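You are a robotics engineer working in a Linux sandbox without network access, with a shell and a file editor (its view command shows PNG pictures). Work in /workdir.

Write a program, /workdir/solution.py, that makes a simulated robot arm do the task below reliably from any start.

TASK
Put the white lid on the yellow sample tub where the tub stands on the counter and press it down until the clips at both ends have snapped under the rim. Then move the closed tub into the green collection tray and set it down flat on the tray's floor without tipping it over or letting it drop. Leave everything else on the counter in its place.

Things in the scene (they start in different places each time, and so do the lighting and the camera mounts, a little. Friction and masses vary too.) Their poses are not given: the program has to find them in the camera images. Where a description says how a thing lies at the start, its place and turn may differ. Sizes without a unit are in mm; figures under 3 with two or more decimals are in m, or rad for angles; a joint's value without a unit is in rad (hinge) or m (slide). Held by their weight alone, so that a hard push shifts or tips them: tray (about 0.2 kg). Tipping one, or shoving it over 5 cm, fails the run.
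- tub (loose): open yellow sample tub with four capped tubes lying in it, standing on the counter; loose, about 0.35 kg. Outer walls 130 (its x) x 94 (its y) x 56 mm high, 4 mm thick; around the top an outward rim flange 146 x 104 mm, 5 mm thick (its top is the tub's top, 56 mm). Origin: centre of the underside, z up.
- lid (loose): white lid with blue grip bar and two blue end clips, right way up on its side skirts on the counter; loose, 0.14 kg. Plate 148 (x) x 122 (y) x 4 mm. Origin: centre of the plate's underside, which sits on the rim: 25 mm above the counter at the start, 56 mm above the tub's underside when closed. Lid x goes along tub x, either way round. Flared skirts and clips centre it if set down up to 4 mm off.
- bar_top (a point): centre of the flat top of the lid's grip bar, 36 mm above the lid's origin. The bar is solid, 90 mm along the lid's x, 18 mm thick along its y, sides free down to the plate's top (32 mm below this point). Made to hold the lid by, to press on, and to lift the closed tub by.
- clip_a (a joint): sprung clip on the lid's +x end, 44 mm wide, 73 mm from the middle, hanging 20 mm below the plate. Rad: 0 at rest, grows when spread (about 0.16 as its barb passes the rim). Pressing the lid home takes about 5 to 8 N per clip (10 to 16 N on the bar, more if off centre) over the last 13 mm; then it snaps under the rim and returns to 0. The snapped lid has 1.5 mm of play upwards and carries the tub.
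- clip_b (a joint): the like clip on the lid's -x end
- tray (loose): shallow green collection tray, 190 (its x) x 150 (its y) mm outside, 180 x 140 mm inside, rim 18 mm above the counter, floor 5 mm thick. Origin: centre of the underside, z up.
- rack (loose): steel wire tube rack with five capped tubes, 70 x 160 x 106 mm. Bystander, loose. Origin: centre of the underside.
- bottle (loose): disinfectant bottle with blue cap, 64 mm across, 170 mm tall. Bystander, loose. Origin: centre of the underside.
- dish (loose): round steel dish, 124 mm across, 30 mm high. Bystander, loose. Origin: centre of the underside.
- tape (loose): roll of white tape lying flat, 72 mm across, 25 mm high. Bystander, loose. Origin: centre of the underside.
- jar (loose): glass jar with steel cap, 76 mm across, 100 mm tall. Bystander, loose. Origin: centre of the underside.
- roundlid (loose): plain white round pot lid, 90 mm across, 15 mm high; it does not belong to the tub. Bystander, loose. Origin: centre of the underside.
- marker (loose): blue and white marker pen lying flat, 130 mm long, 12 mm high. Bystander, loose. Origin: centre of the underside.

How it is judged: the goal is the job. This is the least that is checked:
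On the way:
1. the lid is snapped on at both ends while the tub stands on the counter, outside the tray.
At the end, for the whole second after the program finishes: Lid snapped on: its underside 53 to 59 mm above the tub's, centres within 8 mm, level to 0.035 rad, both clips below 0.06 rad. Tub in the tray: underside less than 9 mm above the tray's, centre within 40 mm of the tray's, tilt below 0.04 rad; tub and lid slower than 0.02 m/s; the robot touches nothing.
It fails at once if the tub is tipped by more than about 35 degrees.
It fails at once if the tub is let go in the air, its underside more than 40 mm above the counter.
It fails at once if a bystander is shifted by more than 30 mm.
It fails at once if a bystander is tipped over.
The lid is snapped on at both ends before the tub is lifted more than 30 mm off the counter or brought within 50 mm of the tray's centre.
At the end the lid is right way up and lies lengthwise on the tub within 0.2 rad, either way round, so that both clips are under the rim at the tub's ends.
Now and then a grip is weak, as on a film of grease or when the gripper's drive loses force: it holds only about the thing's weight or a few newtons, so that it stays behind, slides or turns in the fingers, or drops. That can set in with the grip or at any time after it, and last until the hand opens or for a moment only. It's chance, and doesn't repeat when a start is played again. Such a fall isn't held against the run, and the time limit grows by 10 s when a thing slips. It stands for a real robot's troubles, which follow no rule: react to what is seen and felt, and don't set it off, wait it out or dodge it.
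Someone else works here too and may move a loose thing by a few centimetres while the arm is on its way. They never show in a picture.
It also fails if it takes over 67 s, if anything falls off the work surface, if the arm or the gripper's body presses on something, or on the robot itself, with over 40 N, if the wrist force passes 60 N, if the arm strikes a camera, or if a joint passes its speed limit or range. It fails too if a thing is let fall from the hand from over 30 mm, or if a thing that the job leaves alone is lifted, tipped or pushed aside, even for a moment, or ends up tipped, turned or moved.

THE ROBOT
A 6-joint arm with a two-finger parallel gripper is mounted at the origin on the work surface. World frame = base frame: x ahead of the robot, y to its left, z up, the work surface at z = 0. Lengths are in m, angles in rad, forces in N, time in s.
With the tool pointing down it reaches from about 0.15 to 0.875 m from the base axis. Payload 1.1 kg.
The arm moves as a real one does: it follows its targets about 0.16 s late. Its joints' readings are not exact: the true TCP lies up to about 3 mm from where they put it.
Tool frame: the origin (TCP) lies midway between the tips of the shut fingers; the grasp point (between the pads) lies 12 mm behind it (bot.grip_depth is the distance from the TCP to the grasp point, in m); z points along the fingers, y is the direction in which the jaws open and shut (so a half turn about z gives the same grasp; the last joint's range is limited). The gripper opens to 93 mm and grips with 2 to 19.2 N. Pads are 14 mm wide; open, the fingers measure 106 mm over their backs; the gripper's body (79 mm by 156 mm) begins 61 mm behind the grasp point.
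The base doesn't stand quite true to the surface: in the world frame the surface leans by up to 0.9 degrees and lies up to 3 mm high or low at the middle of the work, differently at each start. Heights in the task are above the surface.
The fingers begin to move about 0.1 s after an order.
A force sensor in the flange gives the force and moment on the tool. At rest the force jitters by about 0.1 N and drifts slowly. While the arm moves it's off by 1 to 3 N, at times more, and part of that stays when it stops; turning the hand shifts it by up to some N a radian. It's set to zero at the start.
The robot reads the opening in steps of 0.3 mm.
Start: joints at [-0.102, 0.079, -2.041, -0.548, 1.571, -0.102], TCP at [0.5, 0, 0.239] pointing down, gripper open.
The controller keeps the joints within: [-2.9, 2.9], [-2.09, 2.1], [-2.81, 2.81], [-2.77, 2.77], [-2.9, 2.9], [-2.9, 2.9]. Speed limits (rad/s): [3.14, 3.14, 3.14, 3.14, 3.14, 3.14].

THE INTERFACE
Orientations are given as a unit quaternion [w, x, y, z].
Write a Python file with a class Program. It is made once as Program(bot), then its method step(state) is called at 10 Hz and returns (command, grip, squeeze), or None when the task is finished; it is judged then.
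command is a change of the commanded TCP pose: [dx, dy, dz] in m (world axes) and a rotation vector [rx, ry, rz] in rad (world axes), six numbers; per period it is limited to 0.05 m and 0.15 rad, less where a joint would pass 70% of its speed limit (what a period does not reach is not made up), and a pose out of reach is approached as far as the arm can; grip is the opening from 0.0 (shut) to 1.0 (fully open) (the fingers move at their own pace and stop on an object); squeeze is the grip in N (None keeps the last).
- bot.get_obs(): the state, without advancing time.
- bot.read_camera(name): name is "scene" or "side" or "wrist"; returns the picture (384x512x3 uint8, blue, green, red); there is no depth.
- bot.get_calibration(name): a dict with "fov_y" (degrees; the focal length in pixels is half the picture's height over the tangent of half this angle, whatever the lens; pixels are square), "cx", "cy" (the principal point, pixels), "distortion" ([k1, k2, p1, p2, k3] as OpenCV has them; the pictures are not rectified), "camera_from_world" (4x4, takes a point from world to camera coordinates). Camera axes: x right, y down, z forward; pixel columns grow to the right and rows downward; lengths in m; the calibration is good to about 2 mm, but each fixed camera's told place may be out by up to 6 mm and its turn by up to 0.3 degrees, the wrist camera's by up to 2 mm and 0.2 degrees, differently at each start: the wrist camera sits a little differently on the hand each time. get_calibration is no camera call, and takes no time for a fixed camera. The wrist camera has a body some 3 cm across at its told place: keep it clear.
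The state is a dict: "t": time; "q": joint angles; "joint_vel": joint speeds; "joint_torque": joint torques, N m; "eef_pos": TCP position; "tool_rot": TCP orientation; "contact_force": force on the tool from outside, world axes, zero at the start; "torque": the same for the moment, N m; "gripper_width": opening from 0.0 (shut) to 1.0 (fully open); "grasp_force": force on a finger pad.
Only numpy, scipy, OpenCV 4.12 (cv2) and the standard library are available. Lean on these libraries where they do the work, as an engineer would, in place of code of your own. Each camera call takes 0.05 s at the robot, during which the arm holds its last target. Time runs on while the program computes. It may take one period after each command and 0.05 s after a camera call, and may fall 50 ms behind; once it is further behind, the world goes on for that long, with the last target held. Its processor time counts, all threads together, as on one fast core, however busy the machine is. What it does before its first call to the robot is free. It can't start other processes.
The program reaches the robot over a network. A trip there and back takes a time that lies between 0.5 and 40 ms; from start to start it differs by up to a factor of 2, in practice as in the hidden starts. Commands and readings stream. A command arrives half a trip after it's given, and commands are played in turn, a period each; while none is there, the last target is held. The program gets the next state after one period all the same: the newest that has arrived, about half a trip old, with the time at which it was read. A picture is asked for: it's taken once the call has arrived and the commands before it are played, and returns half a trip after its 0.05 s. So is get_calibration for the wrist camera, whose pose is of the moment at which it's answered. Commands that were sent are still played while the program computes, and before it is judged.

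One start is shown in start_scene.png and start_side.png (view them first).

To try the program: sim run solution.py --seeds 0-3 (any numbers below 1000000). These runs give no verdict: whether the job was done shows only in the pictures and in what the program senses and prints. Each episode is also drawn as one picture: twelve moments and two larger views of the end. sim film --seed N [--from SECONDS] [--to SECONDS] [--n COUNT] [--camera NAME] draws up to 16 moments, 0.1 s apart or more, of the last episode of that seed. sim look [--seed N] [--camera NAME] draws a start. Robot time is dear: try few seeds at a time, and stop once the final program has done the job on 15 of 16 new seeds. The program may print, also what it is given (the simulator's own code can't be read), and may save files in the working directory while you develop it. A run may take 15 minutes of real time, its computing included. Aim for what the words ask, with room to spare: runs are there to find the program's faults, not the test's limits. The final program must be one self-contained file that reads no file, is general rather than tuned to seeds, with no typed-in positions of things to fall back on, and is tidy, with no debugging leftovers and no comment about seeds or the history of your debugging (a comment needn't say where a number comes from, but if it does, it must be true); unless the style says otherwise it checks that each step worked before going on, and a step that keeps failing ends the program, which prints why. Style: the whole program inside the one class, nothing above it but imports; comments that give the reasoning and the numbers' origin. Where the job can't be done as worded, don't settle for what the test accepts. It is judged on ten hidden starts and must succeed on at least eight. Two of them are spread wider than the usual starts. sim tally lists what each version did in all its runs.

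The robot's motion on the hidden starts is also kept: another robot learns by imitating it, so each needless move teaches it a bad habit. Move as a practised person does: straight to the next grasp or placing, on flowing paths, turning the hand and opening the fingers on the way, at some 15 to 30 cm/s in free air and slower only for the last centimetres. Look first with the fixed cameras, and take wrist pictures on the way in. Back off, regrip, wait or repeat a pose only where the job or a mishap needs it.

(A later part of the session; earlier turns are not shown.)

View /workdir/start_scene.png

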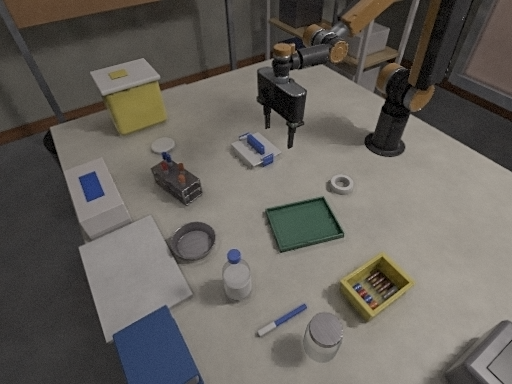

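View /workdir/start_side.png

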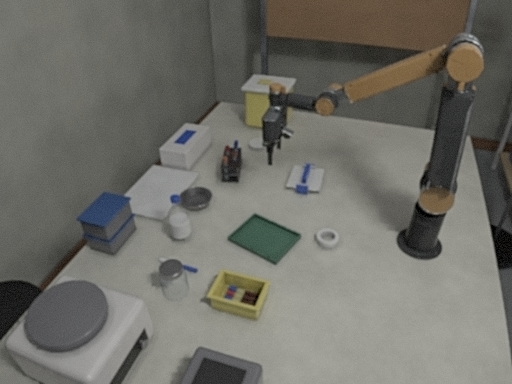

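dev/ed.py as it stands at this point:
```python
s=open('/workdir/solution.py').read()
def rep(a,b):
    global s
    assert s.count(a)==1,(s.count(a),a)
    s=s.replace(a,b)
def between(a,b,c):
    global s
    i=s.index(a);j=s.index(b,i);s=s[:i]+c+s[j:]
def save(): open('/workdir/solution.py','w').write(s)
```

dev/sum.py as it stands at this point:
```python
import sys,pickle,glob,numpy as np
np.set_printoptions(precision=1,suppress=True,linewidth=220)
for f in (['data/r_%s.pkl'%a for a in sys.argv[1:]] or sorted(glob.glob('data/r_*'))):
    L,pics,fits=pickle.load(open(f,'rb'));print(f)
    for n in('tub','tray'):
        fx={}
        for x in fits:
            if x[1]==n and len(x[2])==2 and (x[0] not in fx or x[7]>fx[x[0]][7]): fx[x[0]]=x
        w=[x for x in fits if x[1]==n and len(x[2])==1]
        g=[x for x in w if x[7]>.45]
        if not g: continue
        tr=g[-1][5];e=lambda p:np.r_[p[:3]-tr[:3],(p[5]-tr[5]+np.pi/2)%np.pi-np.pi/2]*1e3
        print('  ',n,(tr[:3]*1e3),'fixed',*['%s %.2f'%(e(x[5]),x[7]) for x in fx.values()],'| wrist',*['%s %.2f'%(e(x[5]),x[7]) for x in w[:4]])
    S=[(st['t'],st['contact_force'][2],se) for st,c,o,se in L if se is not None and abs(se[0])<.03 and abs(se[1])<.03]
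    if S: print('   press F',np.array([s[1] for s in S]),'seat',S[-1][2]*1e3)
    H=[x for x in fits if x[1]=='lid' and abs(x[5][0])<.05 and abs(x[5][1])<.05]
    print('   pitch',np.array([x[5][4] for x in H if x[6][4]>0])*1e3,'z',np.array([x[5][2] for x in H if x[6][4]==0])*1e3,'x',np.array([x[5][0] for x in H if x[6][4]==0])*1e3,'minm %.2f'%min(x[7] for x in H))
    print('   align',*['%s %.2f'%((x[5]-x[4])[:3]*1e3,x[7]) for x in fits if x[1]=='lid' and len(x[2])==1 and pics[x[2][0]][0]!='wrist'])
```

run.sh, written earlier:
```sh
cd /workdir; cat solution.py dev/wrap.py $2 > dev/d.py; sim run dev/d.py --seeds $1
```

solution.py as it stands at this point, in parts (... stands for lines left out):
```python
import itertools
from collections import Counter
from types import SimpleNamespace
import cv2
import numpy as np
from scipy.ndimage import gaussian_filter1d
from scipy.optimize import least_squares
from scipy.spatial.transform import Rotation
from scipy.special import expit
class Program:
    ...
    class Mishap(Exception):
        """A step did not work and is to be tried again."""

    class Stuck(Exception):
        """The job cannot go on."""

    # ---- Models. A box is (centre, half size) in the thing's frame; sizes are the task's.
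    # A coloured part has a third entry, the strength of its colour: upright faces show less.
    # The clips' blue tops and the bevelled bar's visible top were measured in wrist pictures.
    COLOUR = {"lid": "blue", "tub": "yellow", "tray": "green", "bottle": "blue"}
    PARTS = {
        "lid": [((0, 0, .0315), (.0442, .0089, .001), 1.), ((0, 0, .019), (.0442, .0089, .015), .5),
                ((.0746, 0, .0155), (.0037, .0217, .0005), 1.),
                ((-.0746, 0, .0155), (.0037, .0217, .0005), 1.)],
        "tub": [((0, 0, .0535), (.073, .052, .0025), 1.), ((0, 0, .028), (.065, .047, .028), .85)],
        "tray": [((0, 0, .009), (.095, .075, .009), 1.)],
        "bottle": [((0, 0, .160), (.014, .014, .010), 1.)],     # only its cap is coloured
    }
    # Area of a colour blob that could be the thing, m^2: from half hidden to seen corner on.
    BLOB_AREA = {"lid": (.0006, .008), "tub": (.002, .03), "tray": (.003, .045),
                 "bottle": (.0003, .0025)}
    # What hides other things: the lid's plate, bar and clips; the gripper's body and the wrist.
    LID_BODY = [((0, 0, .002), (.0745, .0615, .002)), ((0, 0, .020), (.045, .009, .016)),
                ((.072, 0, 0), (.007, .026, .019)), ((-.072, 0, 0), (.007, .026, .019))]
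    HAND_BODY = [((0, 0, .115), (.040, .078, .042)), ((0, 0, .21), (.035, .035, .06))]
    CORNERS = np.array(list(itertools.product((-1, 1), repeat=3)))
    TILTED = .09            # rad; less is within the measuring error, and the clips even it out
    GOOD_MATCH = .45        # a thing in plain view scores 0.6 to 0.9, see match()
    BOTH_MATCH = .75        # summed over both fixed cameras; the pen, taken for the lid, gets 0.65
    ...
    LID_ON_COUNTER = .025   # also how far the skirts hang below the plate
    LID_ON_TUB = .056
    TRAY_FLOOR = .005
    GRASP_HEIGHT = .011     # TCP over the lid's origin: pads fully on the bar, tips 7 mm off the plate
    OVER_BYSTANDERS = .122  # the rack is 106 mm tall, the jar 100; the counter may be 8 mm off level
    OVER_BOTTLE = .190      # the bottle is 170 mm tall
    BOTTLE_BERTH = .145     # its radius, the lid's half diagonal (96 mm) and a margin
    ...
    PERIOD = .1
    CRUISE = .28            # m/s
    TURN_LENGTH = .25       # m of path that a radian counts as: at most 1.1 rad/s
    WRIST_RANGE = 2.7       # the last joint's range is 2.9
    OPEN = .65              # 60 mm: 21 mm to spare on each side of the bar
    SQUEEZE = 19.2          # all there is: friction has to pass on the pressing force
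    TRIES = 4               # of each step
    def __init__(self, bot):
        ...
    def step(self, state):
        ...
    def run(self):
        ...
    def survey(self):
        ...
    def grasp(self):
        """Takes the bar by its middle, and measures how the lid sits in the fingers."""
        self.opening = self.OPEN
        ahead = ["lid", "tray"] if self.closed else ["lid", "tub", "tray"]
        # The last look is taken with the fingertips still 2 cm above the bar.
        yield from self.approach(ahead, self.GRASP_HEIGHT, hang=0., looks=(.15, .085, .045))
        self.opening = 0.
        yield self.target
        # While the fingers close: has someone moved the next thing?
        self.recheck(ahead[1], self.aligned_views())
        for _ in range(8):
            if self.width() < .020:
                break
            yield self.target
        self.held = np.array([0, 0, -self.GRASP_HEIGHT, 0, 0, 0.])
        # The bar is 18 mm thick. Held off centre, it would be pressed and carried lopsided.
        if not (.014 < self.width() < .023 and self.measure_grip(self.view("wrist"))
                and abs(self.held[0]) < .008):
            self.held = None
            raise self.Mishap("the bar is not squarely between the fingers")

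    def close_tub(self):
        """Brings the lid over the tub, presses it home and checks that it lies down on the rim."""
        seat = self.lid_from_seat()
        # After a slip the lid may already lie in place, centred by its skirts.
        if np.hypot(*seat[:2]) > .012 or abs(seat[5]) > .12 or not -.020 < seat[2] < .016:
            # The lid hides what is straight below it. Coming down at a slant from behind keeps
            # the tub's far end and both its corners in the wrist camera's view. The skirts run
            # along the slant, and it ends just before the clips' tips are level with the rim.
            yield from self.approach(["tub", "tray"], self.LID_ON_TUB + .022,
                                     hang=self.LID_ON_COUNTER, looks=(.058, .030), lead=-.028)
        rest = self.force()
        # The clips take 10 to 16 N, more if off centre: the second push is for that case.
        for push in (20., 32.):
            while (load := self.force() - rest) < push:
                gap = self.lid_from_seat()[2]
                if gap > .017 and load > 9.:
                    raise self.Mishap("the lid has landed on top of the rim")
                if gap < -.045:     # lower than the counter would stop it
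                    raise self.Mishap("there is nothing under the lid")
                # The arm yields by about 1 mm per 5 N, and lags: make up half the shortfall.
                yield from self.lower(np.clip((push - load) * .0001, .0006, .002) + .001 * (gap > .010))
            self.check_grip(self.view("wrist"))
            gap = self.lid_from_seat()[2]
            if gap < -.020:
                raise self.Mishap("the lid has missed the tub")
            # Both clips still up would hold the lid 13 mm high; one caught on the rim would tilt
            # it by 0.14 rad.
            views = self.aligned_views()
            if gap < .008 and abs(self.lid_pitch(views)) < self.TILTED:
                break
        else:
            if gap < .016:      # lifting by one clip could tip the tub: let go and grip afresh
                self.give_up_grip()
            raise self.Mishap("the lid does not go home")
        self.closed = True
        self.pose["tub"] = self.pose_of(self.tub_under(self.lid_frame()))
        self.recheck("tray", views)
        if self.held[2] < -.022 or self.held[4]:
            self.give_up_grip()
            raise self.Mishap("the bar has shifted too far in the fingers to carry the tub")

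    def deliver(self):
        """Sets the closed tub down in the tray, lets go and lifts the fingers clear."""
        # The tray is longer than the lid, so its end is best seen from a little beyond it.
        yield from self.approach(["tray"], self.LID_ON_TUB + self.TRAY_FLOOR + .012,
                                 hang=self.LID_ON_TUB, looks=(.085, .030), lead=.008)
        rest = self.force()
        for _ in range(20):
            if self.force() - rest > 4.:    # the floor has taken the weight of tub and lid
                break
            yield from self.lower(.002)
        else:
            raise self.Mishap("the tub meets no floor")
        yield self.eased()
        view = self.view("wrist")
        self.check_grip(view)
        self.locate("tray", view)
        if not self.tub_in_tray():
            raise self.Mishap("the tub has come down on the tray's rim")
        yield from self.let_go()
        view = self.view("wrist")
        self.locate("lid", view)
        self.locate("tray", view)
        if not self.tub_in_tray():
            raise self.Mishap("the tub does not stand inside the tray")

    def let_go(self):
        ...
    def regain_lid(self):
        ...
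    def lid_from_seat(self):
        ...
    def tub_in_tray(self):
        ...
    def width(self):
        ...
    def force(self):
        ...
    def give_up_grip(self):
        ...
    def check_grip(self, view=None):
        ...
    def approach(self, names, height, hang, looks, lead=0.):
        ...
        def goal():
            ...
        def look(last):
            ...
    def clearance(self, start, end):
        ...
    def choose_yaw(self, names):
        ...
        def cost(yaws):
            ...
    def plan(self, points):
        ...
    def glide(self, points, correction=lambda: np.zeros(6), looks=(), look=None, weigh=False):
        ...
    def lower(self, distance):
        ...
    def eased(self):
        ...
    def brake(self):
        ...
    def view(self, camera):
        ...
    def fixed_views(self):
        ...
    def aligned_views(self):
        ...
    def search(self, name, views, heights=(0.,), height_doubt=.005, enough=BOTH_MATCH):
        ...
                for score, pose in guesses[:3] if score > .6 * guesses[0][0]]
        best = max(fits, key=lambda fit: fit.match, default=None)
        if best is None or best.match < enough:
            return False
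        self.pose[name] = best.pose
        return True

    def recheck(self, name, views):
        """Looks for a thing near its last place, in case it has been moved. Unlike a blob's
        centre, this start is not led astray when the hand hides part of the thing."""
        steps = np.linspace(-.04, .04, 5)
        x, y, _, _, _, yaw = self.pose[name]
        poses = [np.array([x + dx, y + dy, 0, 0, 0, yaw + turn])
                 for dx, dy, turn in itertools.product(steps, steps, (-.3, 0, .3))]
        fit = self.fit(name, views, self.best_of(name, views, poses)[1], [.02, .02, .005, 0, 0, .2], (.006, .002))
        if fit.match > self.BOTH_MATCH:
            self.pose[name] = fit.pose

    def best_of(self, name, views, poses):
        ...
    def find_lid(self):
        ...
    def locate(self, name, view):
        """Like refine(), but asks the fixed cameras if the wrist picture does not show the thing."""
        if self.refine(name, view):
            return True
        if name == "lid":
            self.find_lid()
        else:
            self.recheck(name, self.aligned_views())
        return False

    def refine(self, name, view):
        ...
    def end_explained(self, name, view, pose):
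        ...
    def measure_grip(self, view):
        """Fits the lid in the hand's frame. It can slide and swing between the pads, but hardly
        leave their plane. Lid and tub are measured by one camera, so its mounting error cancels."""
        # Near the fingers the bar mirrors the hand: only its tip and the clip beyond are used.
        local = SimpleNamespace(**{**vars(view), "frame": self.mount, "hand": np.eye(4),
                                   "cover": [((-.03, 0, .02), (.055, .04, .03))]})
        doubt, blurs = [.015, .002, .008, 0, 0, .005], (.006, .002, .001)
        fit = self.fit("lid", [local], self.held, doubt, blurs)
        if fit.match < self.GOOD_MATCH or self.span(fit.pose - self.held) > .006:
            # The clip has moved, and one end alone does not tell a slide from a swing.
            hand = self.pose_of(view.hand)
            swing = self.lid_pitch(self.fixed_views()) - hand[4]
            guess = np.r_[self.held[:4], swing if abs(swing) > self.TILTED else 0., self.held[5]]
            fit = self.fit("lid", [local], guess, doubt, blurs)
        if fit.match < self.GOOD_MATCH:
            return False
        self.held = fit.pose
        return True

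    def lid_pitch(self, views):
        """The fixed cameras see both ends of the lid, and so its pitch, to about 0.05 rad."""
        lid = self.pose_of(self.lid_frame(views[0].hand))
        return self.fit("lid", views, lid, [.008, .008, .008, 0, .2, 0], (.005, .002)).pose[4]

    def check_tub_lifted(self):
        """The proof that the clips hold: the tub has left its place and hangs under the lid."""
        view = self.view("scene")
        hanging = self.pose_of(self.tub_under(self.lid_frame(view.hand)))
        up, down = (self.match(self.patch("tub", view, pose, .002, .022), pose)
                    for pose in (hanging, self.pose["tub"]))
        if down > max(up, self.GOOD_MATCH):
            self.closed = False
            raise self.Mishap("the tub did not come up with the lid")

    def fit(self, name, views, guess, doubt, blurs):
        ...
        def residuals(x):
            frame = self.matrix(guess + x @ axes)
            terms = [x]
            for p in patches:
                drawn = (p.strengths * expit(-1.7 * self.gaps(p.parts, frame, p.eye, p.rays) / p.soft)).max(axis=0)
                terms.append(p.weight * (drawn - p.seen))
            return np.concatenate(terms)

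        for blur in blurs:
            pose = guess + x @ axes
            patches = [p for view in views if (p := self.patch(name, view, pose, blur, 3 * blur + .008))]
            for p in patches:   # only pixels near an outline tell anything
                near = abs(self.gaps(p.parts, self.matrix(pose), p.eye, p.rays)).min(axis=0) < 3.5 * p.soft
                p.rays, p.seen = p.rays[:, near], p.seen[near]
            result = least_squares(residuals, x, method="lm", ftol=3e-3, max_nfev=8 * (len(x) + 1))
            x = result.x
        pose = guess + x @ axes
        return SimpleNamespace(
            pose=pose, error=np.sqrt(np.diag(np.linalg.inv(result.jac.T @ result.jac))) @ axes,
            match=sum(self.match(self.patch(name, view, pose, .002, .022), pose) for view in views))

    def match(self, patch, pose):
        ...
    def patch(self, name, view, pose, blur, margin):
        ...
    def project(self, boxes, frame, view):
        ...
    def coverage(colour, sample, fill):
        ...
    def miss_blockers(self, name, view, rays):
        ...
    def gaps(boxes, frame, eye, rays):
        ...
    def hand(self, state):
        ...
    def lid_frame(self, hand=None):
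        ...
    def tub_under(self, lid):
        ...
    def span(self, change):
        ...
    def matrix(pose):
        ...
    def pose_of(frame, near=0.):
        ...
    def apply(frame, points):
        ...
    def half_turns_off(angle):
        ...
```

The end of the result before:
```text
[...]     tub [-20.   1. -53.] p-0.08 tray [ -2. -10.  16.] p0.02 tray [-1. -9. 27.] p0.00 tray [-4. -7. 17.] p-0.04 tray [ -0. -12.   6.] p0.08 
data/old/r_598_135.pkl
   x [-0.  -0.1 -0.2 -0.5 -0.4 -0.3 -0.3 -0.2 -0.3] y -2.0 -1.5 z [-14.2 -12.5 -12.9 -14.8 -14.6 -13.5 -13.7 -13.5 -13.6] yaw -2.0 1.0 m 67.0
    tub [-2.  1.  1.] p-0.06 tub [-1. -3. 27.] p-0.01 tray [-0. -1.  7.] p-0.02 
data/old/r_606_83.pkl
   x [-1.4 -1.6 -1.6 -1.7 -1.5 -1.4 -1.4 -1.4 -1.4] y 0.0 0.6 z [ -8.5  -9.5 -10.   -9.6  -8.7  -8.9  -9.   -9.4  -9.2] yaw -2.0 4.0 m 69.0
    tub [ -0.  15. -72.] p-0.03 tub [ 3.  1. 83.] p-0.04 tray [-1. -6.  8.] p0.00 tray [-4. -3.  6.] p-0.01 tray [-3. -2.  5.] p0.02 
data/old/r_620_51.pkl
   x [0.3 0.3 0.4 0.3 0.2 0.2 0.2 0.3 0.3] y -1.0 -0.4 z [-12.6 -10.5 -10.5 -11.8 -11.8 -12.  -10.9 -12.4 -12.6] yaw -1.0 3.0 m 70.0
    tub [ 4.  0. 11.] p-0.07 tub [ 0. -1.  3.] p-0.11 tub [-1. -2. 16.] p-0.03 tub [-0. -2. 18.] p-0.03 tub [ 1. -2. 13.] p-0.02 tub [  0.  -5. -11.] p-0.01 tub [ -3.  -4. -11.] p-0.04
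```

```bash
cd /workdir; python3 - <<'E'
import sys;sys.path.insert(0,'dev')
from ed import *
between('''            gap = self.lid_from_seat()[2]
            if gap < -.020:''','''                break
        else:
            if gap''','''            _, _, gap, _, tilt, _ = self.lid_from_seat()
            if gap < -.020:
                raise self.Mishap("the lid has missed the tub")
            # Both clips still up would hold the lid 13 mm high; one caught on the rim would tilt
            # it by 0.14 rad.
            if gap < .008 and abs(tilt) < self.TILTED:
''')
rep('self.recheck("tray", views)','self.recheck("tray")')
rep("self.recheck(ahead[1], self.aligned_views())","self.recheck(ahead[1])")
rep("self.recheck(name, self.aligned_views())","self.recheck(name)")
rep("def recheck(self, name, views):","def recheck(self, name):")
rep('''        steps = np.linspace(-.04, .04, 5)
''','''        views = self.aligned_views()
        steps = np.linspace(-.04, .04, 5)
''')
rep('''        if fit.match > self.BOTH_MATCH:
''','''        # With the arm in the way these pictures are worse than the first: only a clear gain counts.
        if fit.match > max(self.BOTH_MATCH, self.score(name, views, self.pose[name]) + .25):
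''')
rep('''            match=sum(self.match(self.patch(name, view, pose, .002, .022), pose) for view in views))
''','''            match=self.score(name, views, pose))

    def score(self, name, views, pose):
        return sum(self.match(self.patch(name, view, pose, .002, .022), pose) for view in views)
''')
rep('''        up, down = (self.match(self.patch("tub", view, pose, .002, .022), pose)
                    for pose in (hanging, self.pose["tub"]))
        if down > max(up, self.GOOD_MATCH):''','''        if self.score("tub", [view], self.pose["tub"]) > max(self.score("tub", [view], hanging), self.GOOD_MATCH):''')
rep('''            hand = self.pose_of(view.hand)
            swing = self.lid_pitch(self.fixed_views()) - hand[4]
''','''            # The fixed cameras see both ends, and so the lid's pitch to about 0.05 rad.
            views = self.fixed_views()
            lid = self.pose_of(self.lid_frame(views[0].hand))
            pitch = self.fit("lid", views, lid, [.008, .008, .008, 0, .2, 0], (.005, .002)).pose[4]
            swing = self.held[4] + pitch - lid[4]
''')
between("    def lid_pitch(","    def check_tub_lifted(","")
save()
E
rm data/r_*; bash dev/run.sh 14-17 dev/moved.py; python3 dev/sum.py | grep -v "align\|pitch"
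```

```text
seed 14: ran (16.17 s, 0.34 s of it while the program computed)
  peaks (forces smoothed over 0.04 s; joint_speed as a share of its limit): {'wrist_N': 22.54, 'joint_speed': 0.19}
  printed:
    fake lid 0.039 3.71
    fake tub 0.033 3.87
    fake tray 0.043 0.86
    Done: the closed tub stands in the tray.
    log 537_312
seed 15: ran (16.32 s, 0.42 s of it while the program computed)
  peaks (forces smoothed over 0.04 s; joint_speed as a share of its limit): {'wrist_N': 29.16, 'joint_speed': 0.34}
  printed:
    fake lid 0.025 1.88
    fake tub 0.041 -0.3
    fake tray 0.044 3.15
    Done: the closed tub stands in the tray.
    log 606_83
seed 16: ran (16.67 s, 0.54 s of it while the program computed)
  peaks (forces smoothed over 0.04 s; joint_speed as a share of its limit): {'wrist_N': 28.47, 'joint_speed': 0.39}; upsets: ['lid was moved 20 mm at 0.9 s']
  printed:
    fake lid 0.03 1.11
    fake tub 0.038 1.6
    fake tray 0.034 0.82
    Done: the closed tub stands in the tray.
    log 620_51
seed 17: ran (18.91 s, 0.69 s of it while the program computed)
  peaks (forces smoothed over 0.04 s; joint_speed as a share of its limit): {'wrist_N': 20.99, 'joint_speed': 0.2}
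  printed:
    fake lid 0.036 0.8
    fake tub 0.042 2.72
    3.6 s, closing the tub: the bar has slipped out of the fingers
    fake tray 0.035 2.28
    Done: the closed tub stands in the tray.
    log 502_302
seed 14 drawn, picture: /workdir/pics/film_39_14.png
seed 15 drawn, picture: /workdir/pics/film_39_15.png
seed 16 drawn, picture: /workdir/pics/film_39_16.png
seed 17 drawn, picture: /workdir/pics/film_39_17.png
4 run
data/r_502_302.pkl
   tub [ 493.6 -338.6   -4.7] fixed [  2.    1.1   3.8 -12. ] 1.52 [ -5.7  -0.6  -0.6 -48.8] 1.21 [ -4.8   1.3   0.2 -28.1] 1.24 | wrist [ 0.4  0.5 -0.2 -7.9] 0.95 [0. 0. 0. 0.] 0.91
   tray [510.4  77.8  -3.8] fixed [ 1.2 -6.5  3.2 19. ] 1.69 [-0.4 -6.8  4.4 17.9] 1.69 [-0.4 -4.4  7.5 21. ] 1.59 | wrist [  34.7   -4.7  -32.3 1178. ] 0.82 [  39.8   -7.2  -42.9 1168.8] 0.70 [-0.  -0.5  1.   0.8] 0.86 [-0.5 -0.7  1.1  3.1] 0.84
   press F [-1.4 -0.6 -0.  -0.7  0.3  1.1  3.2  2.1  0.8  2.8  8.2 13.9 16.1 18.1 19.3] seat [  4.1  -2.3   2.1  -8.2 -15.4   0.3]
data/r_537_312.pkl
   tub [624.4 -64.2  -2.1] fixed [2.3 5.6 5.9 6.1] 1.43 [ 0.7 -0.7  1.   0.3] 1.39 [ 2.4  1.5  1.4 21.7] 1.18 | wrist [ -45.    43.1    6.8 -642.7] 0.74 [ -21.7   28.6    0.7 -486.3] 0.50 [0. 0. 0. 0.] 0.90
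   tray [ 414.5 -428.7   -3.8] fixed [-0.  -0.5  3.4 26.2] 1.53 [   6.3  -30.9   -6.3 -141.1] 1.18 [-6.4 -9.6  4.3 21.8] 1.46 | wrist [   27.6    -4.9   -31.7 -1334.4] 0.77 [   27.1     0.4   -22.7 -1392.5] 0.85 [-0.3 -0.4  1.2  2.7] 0.70 [-0.5 -0.4  0.9  2.9] 0.63
   press F [-1.5 -1.1 -2.1 -1.8 -1.2 -0.9  0.2  3.2  2.9  1.7  4.4  2.2 11.1 16.4 18.2 20.2] seat [  4.   -0.7  -1.3  -3.1 -15.5   1.1]
data/r_606_83.pkl
   tub [ 357.2 -270.2   -5. ] fixed [ -3.8   5.2   0.6 -48. ] 1.50 [   0.7   15.6    4.5 -114.6] 1.35 [ 2.9  2.1  0.8 -9.4] 1.34 | wrist [26.4 20.6  0.6 32.3] 0.30 [14.1 22.9  0.5 72.2] 0.30 [0. 0. 0. 0.] 0.83
   tray [426.3 341.9  -3.3] fixed [-4.  -5.2 -4.1  7.5] 1.57 [-0.5 -6.1 -2.8 10.4] 1.58 [-5.2 -6.9  0.8 33.1] 1.37 [-0.  -5.2  6.3 25.1] 1.51 | wrist [ -33.     5.7   -4.4 -183.2] 0.90 [-16.5  -6.1  -2.5  -1. ] 0.91 [ 0.5  0.2 -2.   2.3] 0.90 [ 0.6  0.1  0.1 -1.2] 0.86
   press F [-0.2 -1.1 -0.9 -0.4 -0.6 -1.   1.7  3.9  3.5  0.8 -0.1 10.3 22.3] seat [  0.8  -2.9  -0.8 -10.8  -3.    2.3]
data/r_620_51.pkl
   tub [337.7 267.1  -1.6] fixed [ 7.   2.9  7.5 -2.2] 1.34 [2.6 2.5 5.1 8.2] 1.37 | wrist [-2.1  0.7  7.5  9.7] 0.87 [-1.6  1.1  0.2 -5. ] 0.86 [0. 0. 0. 0.] 0.78
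   tray [ 425.7 -365.7   -0.1] fixed [ 4.   7.   6.8 20. ] 1.57 [-3.9 -2.5  1.5 16.1] 1.66 | wrist [-0.8 -1.9  1.9  6.7] 0.72 [-0.9 -0.1  1.6  4.1] 0.80 [-0.9 -0.2  0.   3.1] 0.78 [0. 0. 0. 0.] 0.77
   press F [-1.6 -1.3 -1.1 -2.1 -0.8 -0.1  2.4  4.7  3.2  0.2  2.9 14.3 23.3] seat [  3.3  -1.7   0.2  -4.7 -13.6   1.9]
```

```bash
cd /workdir; cat > dev/slip.py <<'E'

_Q=Program
class Program(_Q):
    def step(s,st):
        r=super().step(st)
        if r is None: return r
        if s.closed and s.held is not None and not hasattr(s,'t0') and 'tray' in s.pose and np.hypot(*(st['eef_pos']-s.pose['tray'][:3])[:2])<(.2 if s.fits[0][5][1]>0 else .07):
            s.t0=st['t'];print('weak at',st['t'],st['eef_pos'])
        if hasattr(s,'t0') and st['t']<s.t0+1.2 and s.held is not None: return r[0],r[1],2.
        return r
E
rm data/r_*; bash dev/run.sh 4-7 dev/slip.py
```

```text
seed 4: ran (15.59 s, 0.56 s of it while the program computed)
  peaks (forces smoothed over 0.04 s; joint_speed as a share of its limit): {'wrist_N': 21.41, 'joint_speed': 0.39}
  printed:
    3.4 s, closing the tub: the bar has slipped out of the fingers
    weak at 13.0417 [0.52492953 0.31743608 0.18998356]
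    13.3 s, setting the tub into the tray: the bar has slipped out of the fingers
    Done: the closed tub stands in the tray.
    log 579_-69
seed 5: ran (18.55 s, 0.45 s of it while the program computed)
  peaks (forces smoothed over 0.04 s; joint_speed as a share of its limit): {'wrist_N': 21.53, 'joint_speed': 0.34}
  printed:
    weak at 11.0917 [0.43338577 0.11266548 0.18692221]
    11.3 s, setting the tub into the tray: the bar has slipped out of the fingers
    Done: the closed tub stands in the tray.
    log 563_-328
seed 6: ran (12.74 s, 0.42 s of it while the program computed)
  peaks (forces smoothed over 0.04 s; joint_speed as a share of its limit): {'wrist_N': 25.26, 'joint_speed': 0.51}
  printed:
    weak at 9.3167 [0.51194001 0.13069132 0.18945384]
    10.1 s, setting the tub into the tray: the bar has slipped out of the fingers
    Done: the closed tub stands in the tray.
    log 532_-218
seed 7: ran (19.1 s, 0.5 s of it while the program computed)
  peaks (forces smoothed over 0.04 s; joint_speed as a share of its limit): {'wrist_N': 22.33, 'joint_speed': 0.24}
  printed:
    weak at 10.3833 [ 0.48291975 -0.2162021   0.18950615]
    10.6 s, setting the tub into the tray: the bar has slipped out of the fingers
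    Done: the closed tub stands in the tray.
    log 522_116
seed 4 drawn, picture: /workdir/pics/film_43_4.png
seed 5 drawn, picture: /workdir/pics/film_43_5.png
seed 6 drawn, picture: /workdir/pics/film_43_6.png
seed 7 drawn, picture: /workdir/pics/film_43_7.png
4 run
```

View /workdir/pics/film_43_4.png

View /workdir/pics/film_43_6.png

```bash
cd /workdir; python3 dev/show.py 522_116 f 10.4 15 | cut -c1-170;  python3 dev/show.py 563_-328 f 11 15 | cut -c1-170; sim film --seed 5 --from 11 --to 17.5 --n 12
```

View /workdir/pics/e.png

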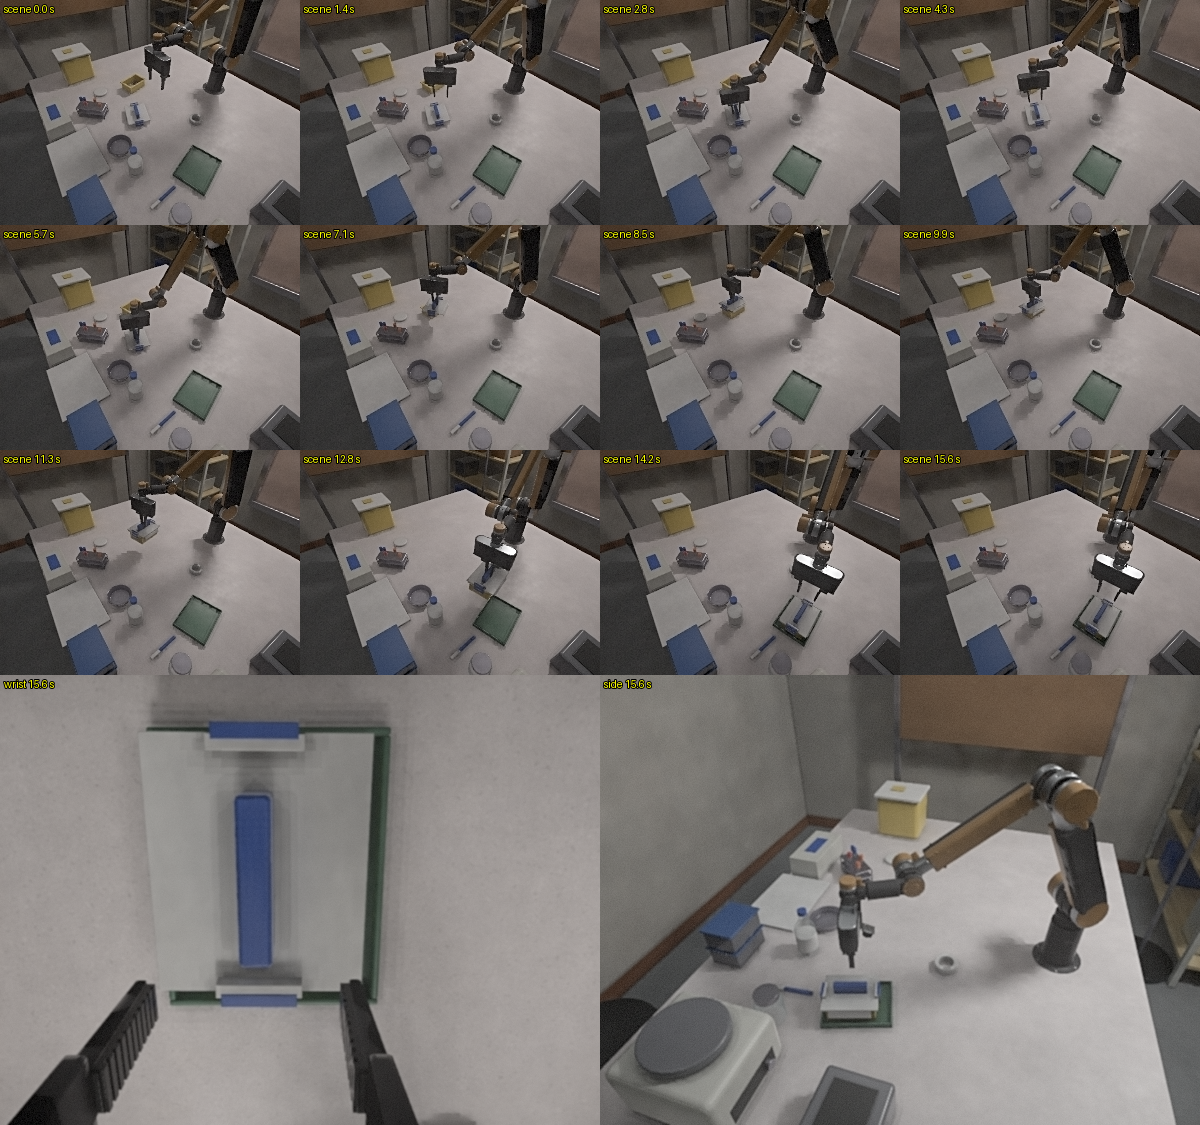

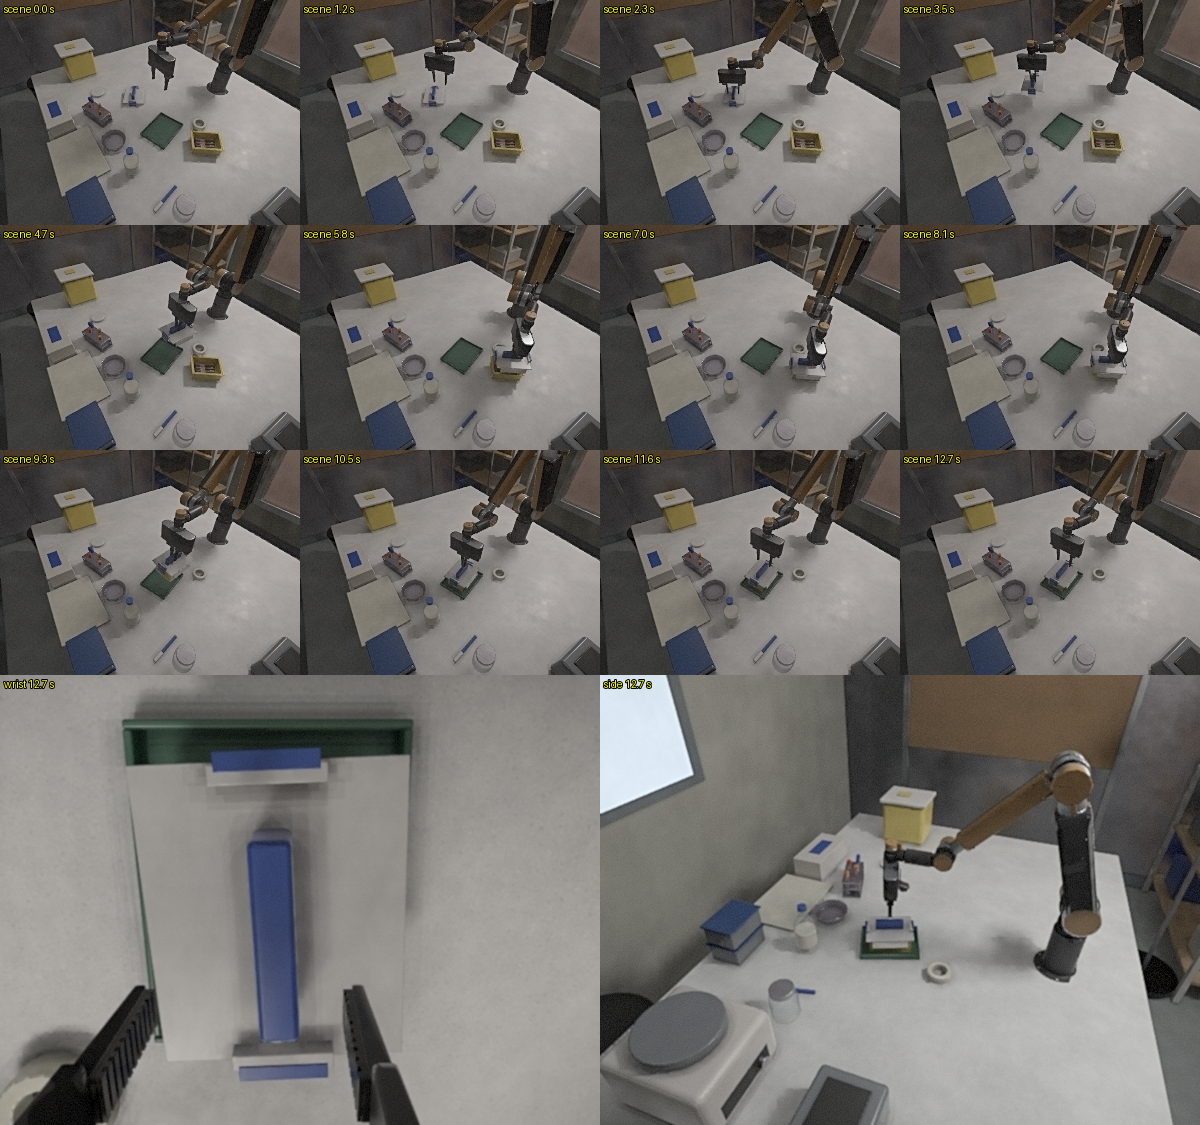

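```text
11.20   FIT lid ['scene', 'side'] pose [ 485.1 -259.7   60.1    0.     0.   110.8] d [ -2.5   7.5   4.1   0.    0.  110.8] err [ 2.5  6.1  4.3  0.   0.  65.2] m 1.38
11.20   FIT lid ['scene', 'side'] pose [ 485.2 -259.5   60.2    0.     0.   113.2] d [ -12.7    1.8    4.2    0.     0.  -279.5] err [ 2.4  6.1  4.3  0.   0.  66.3] m 1.3
11.32   FIT lid ['wrist'] pose [ 486.1 -269.7   51.6    9.   -10.9  125.9] d [  0.9 -10.2  -8.6   9.  -10.9  12.7] err [ 0.4  0.7  1.3 20.2 15.9  7.3] m 0.70
11.32   FIT tray ['wrist'] pose [ 485.  -450.2  -16.5    0.     0.  3015.5] d [ -1.5 -55.2 -16.8   0.    0.  112. ] err [0.3 0.3 0.6 0.  0.  3.2] m 0.90
11.47   FIT lid ['scene'] pose [ 481.1 -267.4   54.7    9.   -10.9  125.9] d [-5.   2.3  3.1  0.   0.   0. ] err [ 5.7 10.5  8.7  0.   0.   0. ] m 0.71
11.47   FIT lid ['side'] pose [ 488.4 -268.9   52.2    9.   -10.9  125.9] d [2.3 0.8 0.6 0.  0.  0. ] err [ 4.5 12.3  8.2  0.   0.   0. ] m 0.69
11.47   FIT tray ['scene', 'side'] pose [ 488.6 -434.4   -2.1    0.     0.  2991.6] d [ 2.2  0.7 -2.1  0.   0.  88. ] err [ 2.6  6.4  3.6  0.   0.  43.2] m 1.65
11.53   FIT lid ['wrist'] pose [ 486.  -269.6   51.4    9.2   -9.2  126.5] d [-0.1  0.1 -0.2  0.2  1.6  0.6] err [ 0.4  0.6  1.3 20.1 15.8  7.2] m 0.70
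11.89   FIT lid ['wrist'] pose [ 485.8 -269.4   51.    18.3   -6.   127.8] d [-0.3  0.3 -0.5  9.1  3.3  1.3] err [ 0.4  0.6  1.2 18.1 14.4  6.2] m 0.71
12.25   FIT lid ['wrist'] pose [ 485.4 -269.8   51.4   24.1  -11.4  126.7] d [-0.4 -0.4  0.4  5.8 -5.5 -1.1] err [ 0.3  0.3  0.8 12.5  9.7  3.6] m 0.75
13.07   FIT lid ['scene'] pose [ 480.9 -269.4   52.7   24.1  -11.4  126.7] d [-4.5  0.4  1.3  0.   0.   0. ] err [ 5.8 11.2  9.6  0.   0.   0. ] m 0.70
13.07   FIT lid ['side'] pose [ 488.2 -263.    41.6   24.1  -11.4  126.7] d [ 2.8  6.8 -9.8  0.   0.   0. ] err [ 4.7 12.3  8.7  0.   0.   0. ] m 0.48
13.07   FIT tray ['scene', 'side'] pose [ 488.1 -438.     3.8    0.     0.  3054. ] d [-0.5 16.5  3.8  0.   0.  62.4] err [ 3.   7.5  4.1  0.   0.  51.2] m 1.58
13.24   FIT lid ['wrist'] pose [ -1.3   0.  -14.5   0.    0.    1.7] d [-1.3  0.  -3.5  0.   0.   1.7] err [0.1 0.3 0.8 0.  0.  3.9] m 0.70
14.67   FIT lid ['wrist'] pose [ -1.3  -0.  -14.4   0.    0.    1.9] d [ 0.  -0.   0.1  0.   0.   0.1] err [0.1 0.3 0.8 0.  0.  3.9] m 0.72
14.67   FIT tray ['wrist'] pose [ 487.3 -447.1   -9.     0.     0.  3017. ] d [ -1.4 -12.6  -6.9   0.    0.   25.4] err [0.3 0.6 1.7 0.  0.  3.7] m 0.85
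12.12   FIT lid ['scene', 'side'] pose [ 454.1   31.5   64.5    0.     0.  -183.7] d [  -3.1    9.6    8.5    0.     0.  -183.7] err [ 2.   3.4  3.2  0.   0.  45.6] m 1.3
12.12   FIT lid ['scene', 'side'] pose [ 453.9   31.6   64.7    0.     0.  -182.8] d [  14.     7.7    8.7    0.     0.  -182.8] err [ 2.   3.4  3.2  0.   0.  45.6] m 1.3
12.24   FIT lid ['wrist'] pose [ 456.7   33.    64.     0.4 -104.6 -121.9] d [   2.8    1.4   -0.7    0.4 -104.6   60.9] err [ 0.3  0.8  1.2 26.8 14.2  5. ] m 0.76
12.24   FIT tray ['wrist'] pose [ 444.    46.2   -6.1    0.     0.  2873.8] d [11.1 -0.5 -2.9  0.   0.  -5.8] err [0.5 0.5 1.2 0.  0.  5.6] m 0.76
12.35   FIT lid ['wrist'] pose [ 456.7   32.9   64.    -0.1 -105.5 -121.8] d [-0.  -0.1  0.  -0.5 -0.9  0.1] err [ 0.3  0.8  1.3 26.8 14.4  5. ] m 0.76
12.72   FIT lid ['wrist'] pose [ 457.7   32.3   63.1   -6.4 -111.5 -118. ] d [ 1.  -0.6 -0.9 -6.3 -6.   3.8] err [ 0.3  0.7  1.2 24.1 13.3  4.8] m 0.76
12.97   FIT lid ['wrist'] pose [ 457.2   33.    64.3    6.7 -106.5 -122. ] d [-0.5  0.7  1.3 13.1  5.  -4. ] err [ 0.2  0.4  0.8 14.3  9.1  3.5] m 0.72
13.79   FIT lid ['scene'] pose [ 455.3   31.5   64.2    6.7 -106.5 -122. ] d [-1.9 -1.5 -0.2  0.   0.   0. ] err [ 6.7  8.7 11.1  0.   0.   0. ] m 0.66
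13.79   FIT lid ['side'] pose [ 456.    33.7   62.9    6.7 -106.5 -122. ] d [-1.2  0.6 -1.4  0.   0.   0. ] err [ 4.  11.4  9.9  0.   0.   0. ] m 0.67
13.79   FIT tray ['scene', 'side'] pose [ 444.7   42.9    2.4    0.     0.  2870.6] d [ 0.7 -3.3  2.4  0.   0.  -3.2] err [ 1.9  2.7  3.   0.   0.  25.1] m 1.53
13.95   FIT lid ['wrist'] pose [ -1.2  -1.7 -12.1   0.    0.   -0.7] d [-1.2 -1.7 -1.1  0.   0.  -0.7] err [0.1 0.3 0.8 0.  0.  3.9] m 0.63
14.21   FIT lid ['wrist'] pose [ -1.1  -1.7 -11.4   0.    0.    0.7] d [0.1 0.  0.7 0.  0.  1.5] err [0.1 0.3 0.8 0.  0.  3.8] m 0.63
14.21   FIT tray ['wrist'] pose [ 444.2   46.5   -5.6    0.     0.  2868.9] d [ 0.3  0.3  0.6  0.   0.  -5. ] err [0.8 1.6 4.  0.  0.  3.8] m 0.80
14.68   FIT lid ['wrist'] pose [-1.1 -2.  -9.8  0.   0.   1.8] d [ 0.  -0.4  1.6  0.   0.   1.1] err [0.1 0.3 0.8 0.  0.  3.8] m 0.62
14.68   FIT tray ['wrist'] pose [ 444.2   47.4   -7.4    0.     0.  2864.7] d [-0.   0.9 -1.9  0.   0.  -4.2] err [0.4 1.1 2.7 0.  0.  4.6] m 0.73
picture: /workdir/pics/part_0_5.png
```

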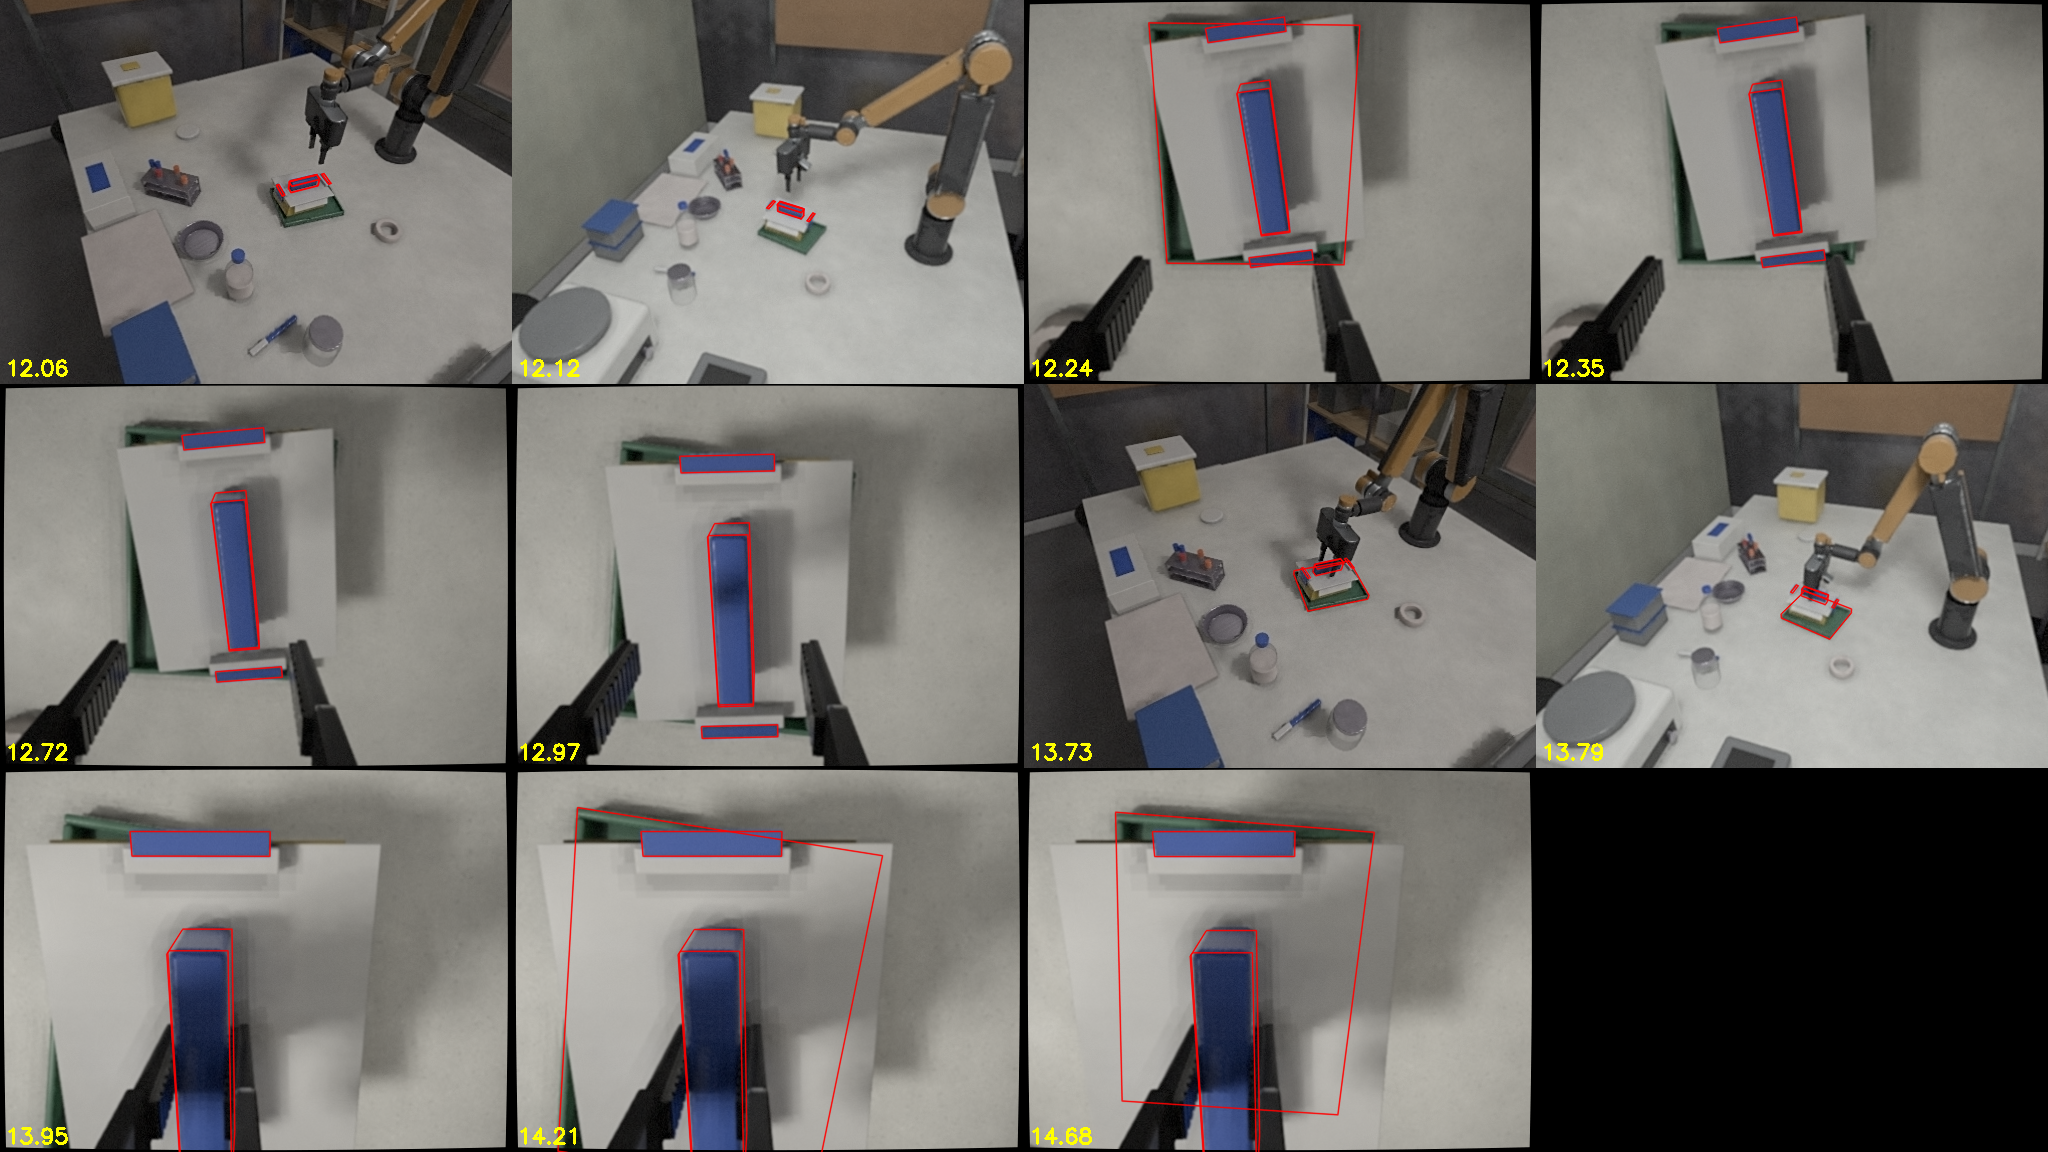

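```bash
cd /workdir; python3 - <<'E'
import sys;sys.path.insert(0,'dev')
from ed import *
rep("(.095, .075, .009)","(.094, .0738, .009)")
rep("self.TRAY_FLOOR + .012,","self.TRAY_FLOOR + .010,")
rep("    # The clips' blue tops and the bevelled bar's visible top were measured in wrist pictures.\n","    # The clips' blue tops and the bar's visible top were measured in wrist pictures. The tray's\n    # rounded rim shows about 1 mm less green all round than its size.\n")
save()
E
cat > dev/drop.py <<'E'

_Q=Program
class Program(_Q):
    def step(s,st):
        r=super().step(st)
        if r is None: return r
        d=[.2,.12,.075,.04][int(s.fits[0][5][0]*1e5)%4]
        if not s.closed and s.held is not None and not hasattr(s,'t0') and np.hypot(*(st['eef_pos']-s.pose['tub'][:3])[:2])<d:
            s.t0=st['t'];print('drop at',d,st['t'],st['eef_pos'])
        if hasattr(s,'t0') and st['t']<s.t0+.15: return r[0],.27,r[2]
        return r
E
rm data/r_*; bash dev/run.sh 0-3 dev/drop.py
```

```text
seed 0: ran (21.01 s, 0.58 s of it while the program computed)
  peaks (forces smoothed over 0.04 s; joint_speed as a share of its limit): {'wrist_N': 25.86, 'joint_speed': 0.37}
  printed:
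    drop at 0.12 3.8833 [0.43968873 0.13281745 0.16231851]
    4.3 s, closing the tub: the bar has slipped out of the fingers
    Done: the closed tub stands in the tray.
    log 483_15
seed 1: ran (17.87 s, 0.51 s of it while the program computed)
  peaks (forces smoothed over 0.04 s; joint_speed as a share of its limit): {'wrist_N': 27.82, 'joint_speed': 0.51}
  printed:
    drop at 0.2 4.4167 [0.48535298 0.25058783 0.15777525]
    4.8 s, closing the tub: the bar has slipped out of the fingers
    Done: the closed tub stands in the tray.
    log 536_336
seed 2: ran (22.11 s, 0.5 s of it while the program computed)
  peaks (forces smoothed over 0.04 s; joint_speed as a share of its limit): {'wrist_N': 23.33, 'joint_speed': 0.5}; upsets: ['lid was moved 19 mm at 1.0 s']
  printed:
    drop at 0.12 5.2167 [ 0.45425241 -0.2882959   0.16132746]
    5.6 s, closing the tub: the bar has slipped out of the fingers
    11.6 s, closing the tub: the wrist camera does not confirm the aim
    Done: the closed tub stands in the tray.
    log 649_106
seed 3: ran (13.91 s, 0.33 s of it while the program computed)
  peaks (forces smoothed over 0.04 s; joint_speed as a share of its limit): {'wrist_N': 23.31, 'joint_speed': 0.23}; upsets: ['lid was moved 25 mm at 0.7 s']
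  printed:
    drop at 0.2 2.3333 [0.52883951 0.0849275  0.03176901]
    Done: the closed tub stands in the tray.
    log 543_64
seed 0 drawn, picture: /workdir/pics/film_47_0.png
seed 1 drawn, picture: /workdir/pics/film_47_1.png
seed 2 drawn, picture: /workdir/pics/film_47_2.png
seed 3 drawn, picture: /workdir/pics/film_47_3.png
4 run
```

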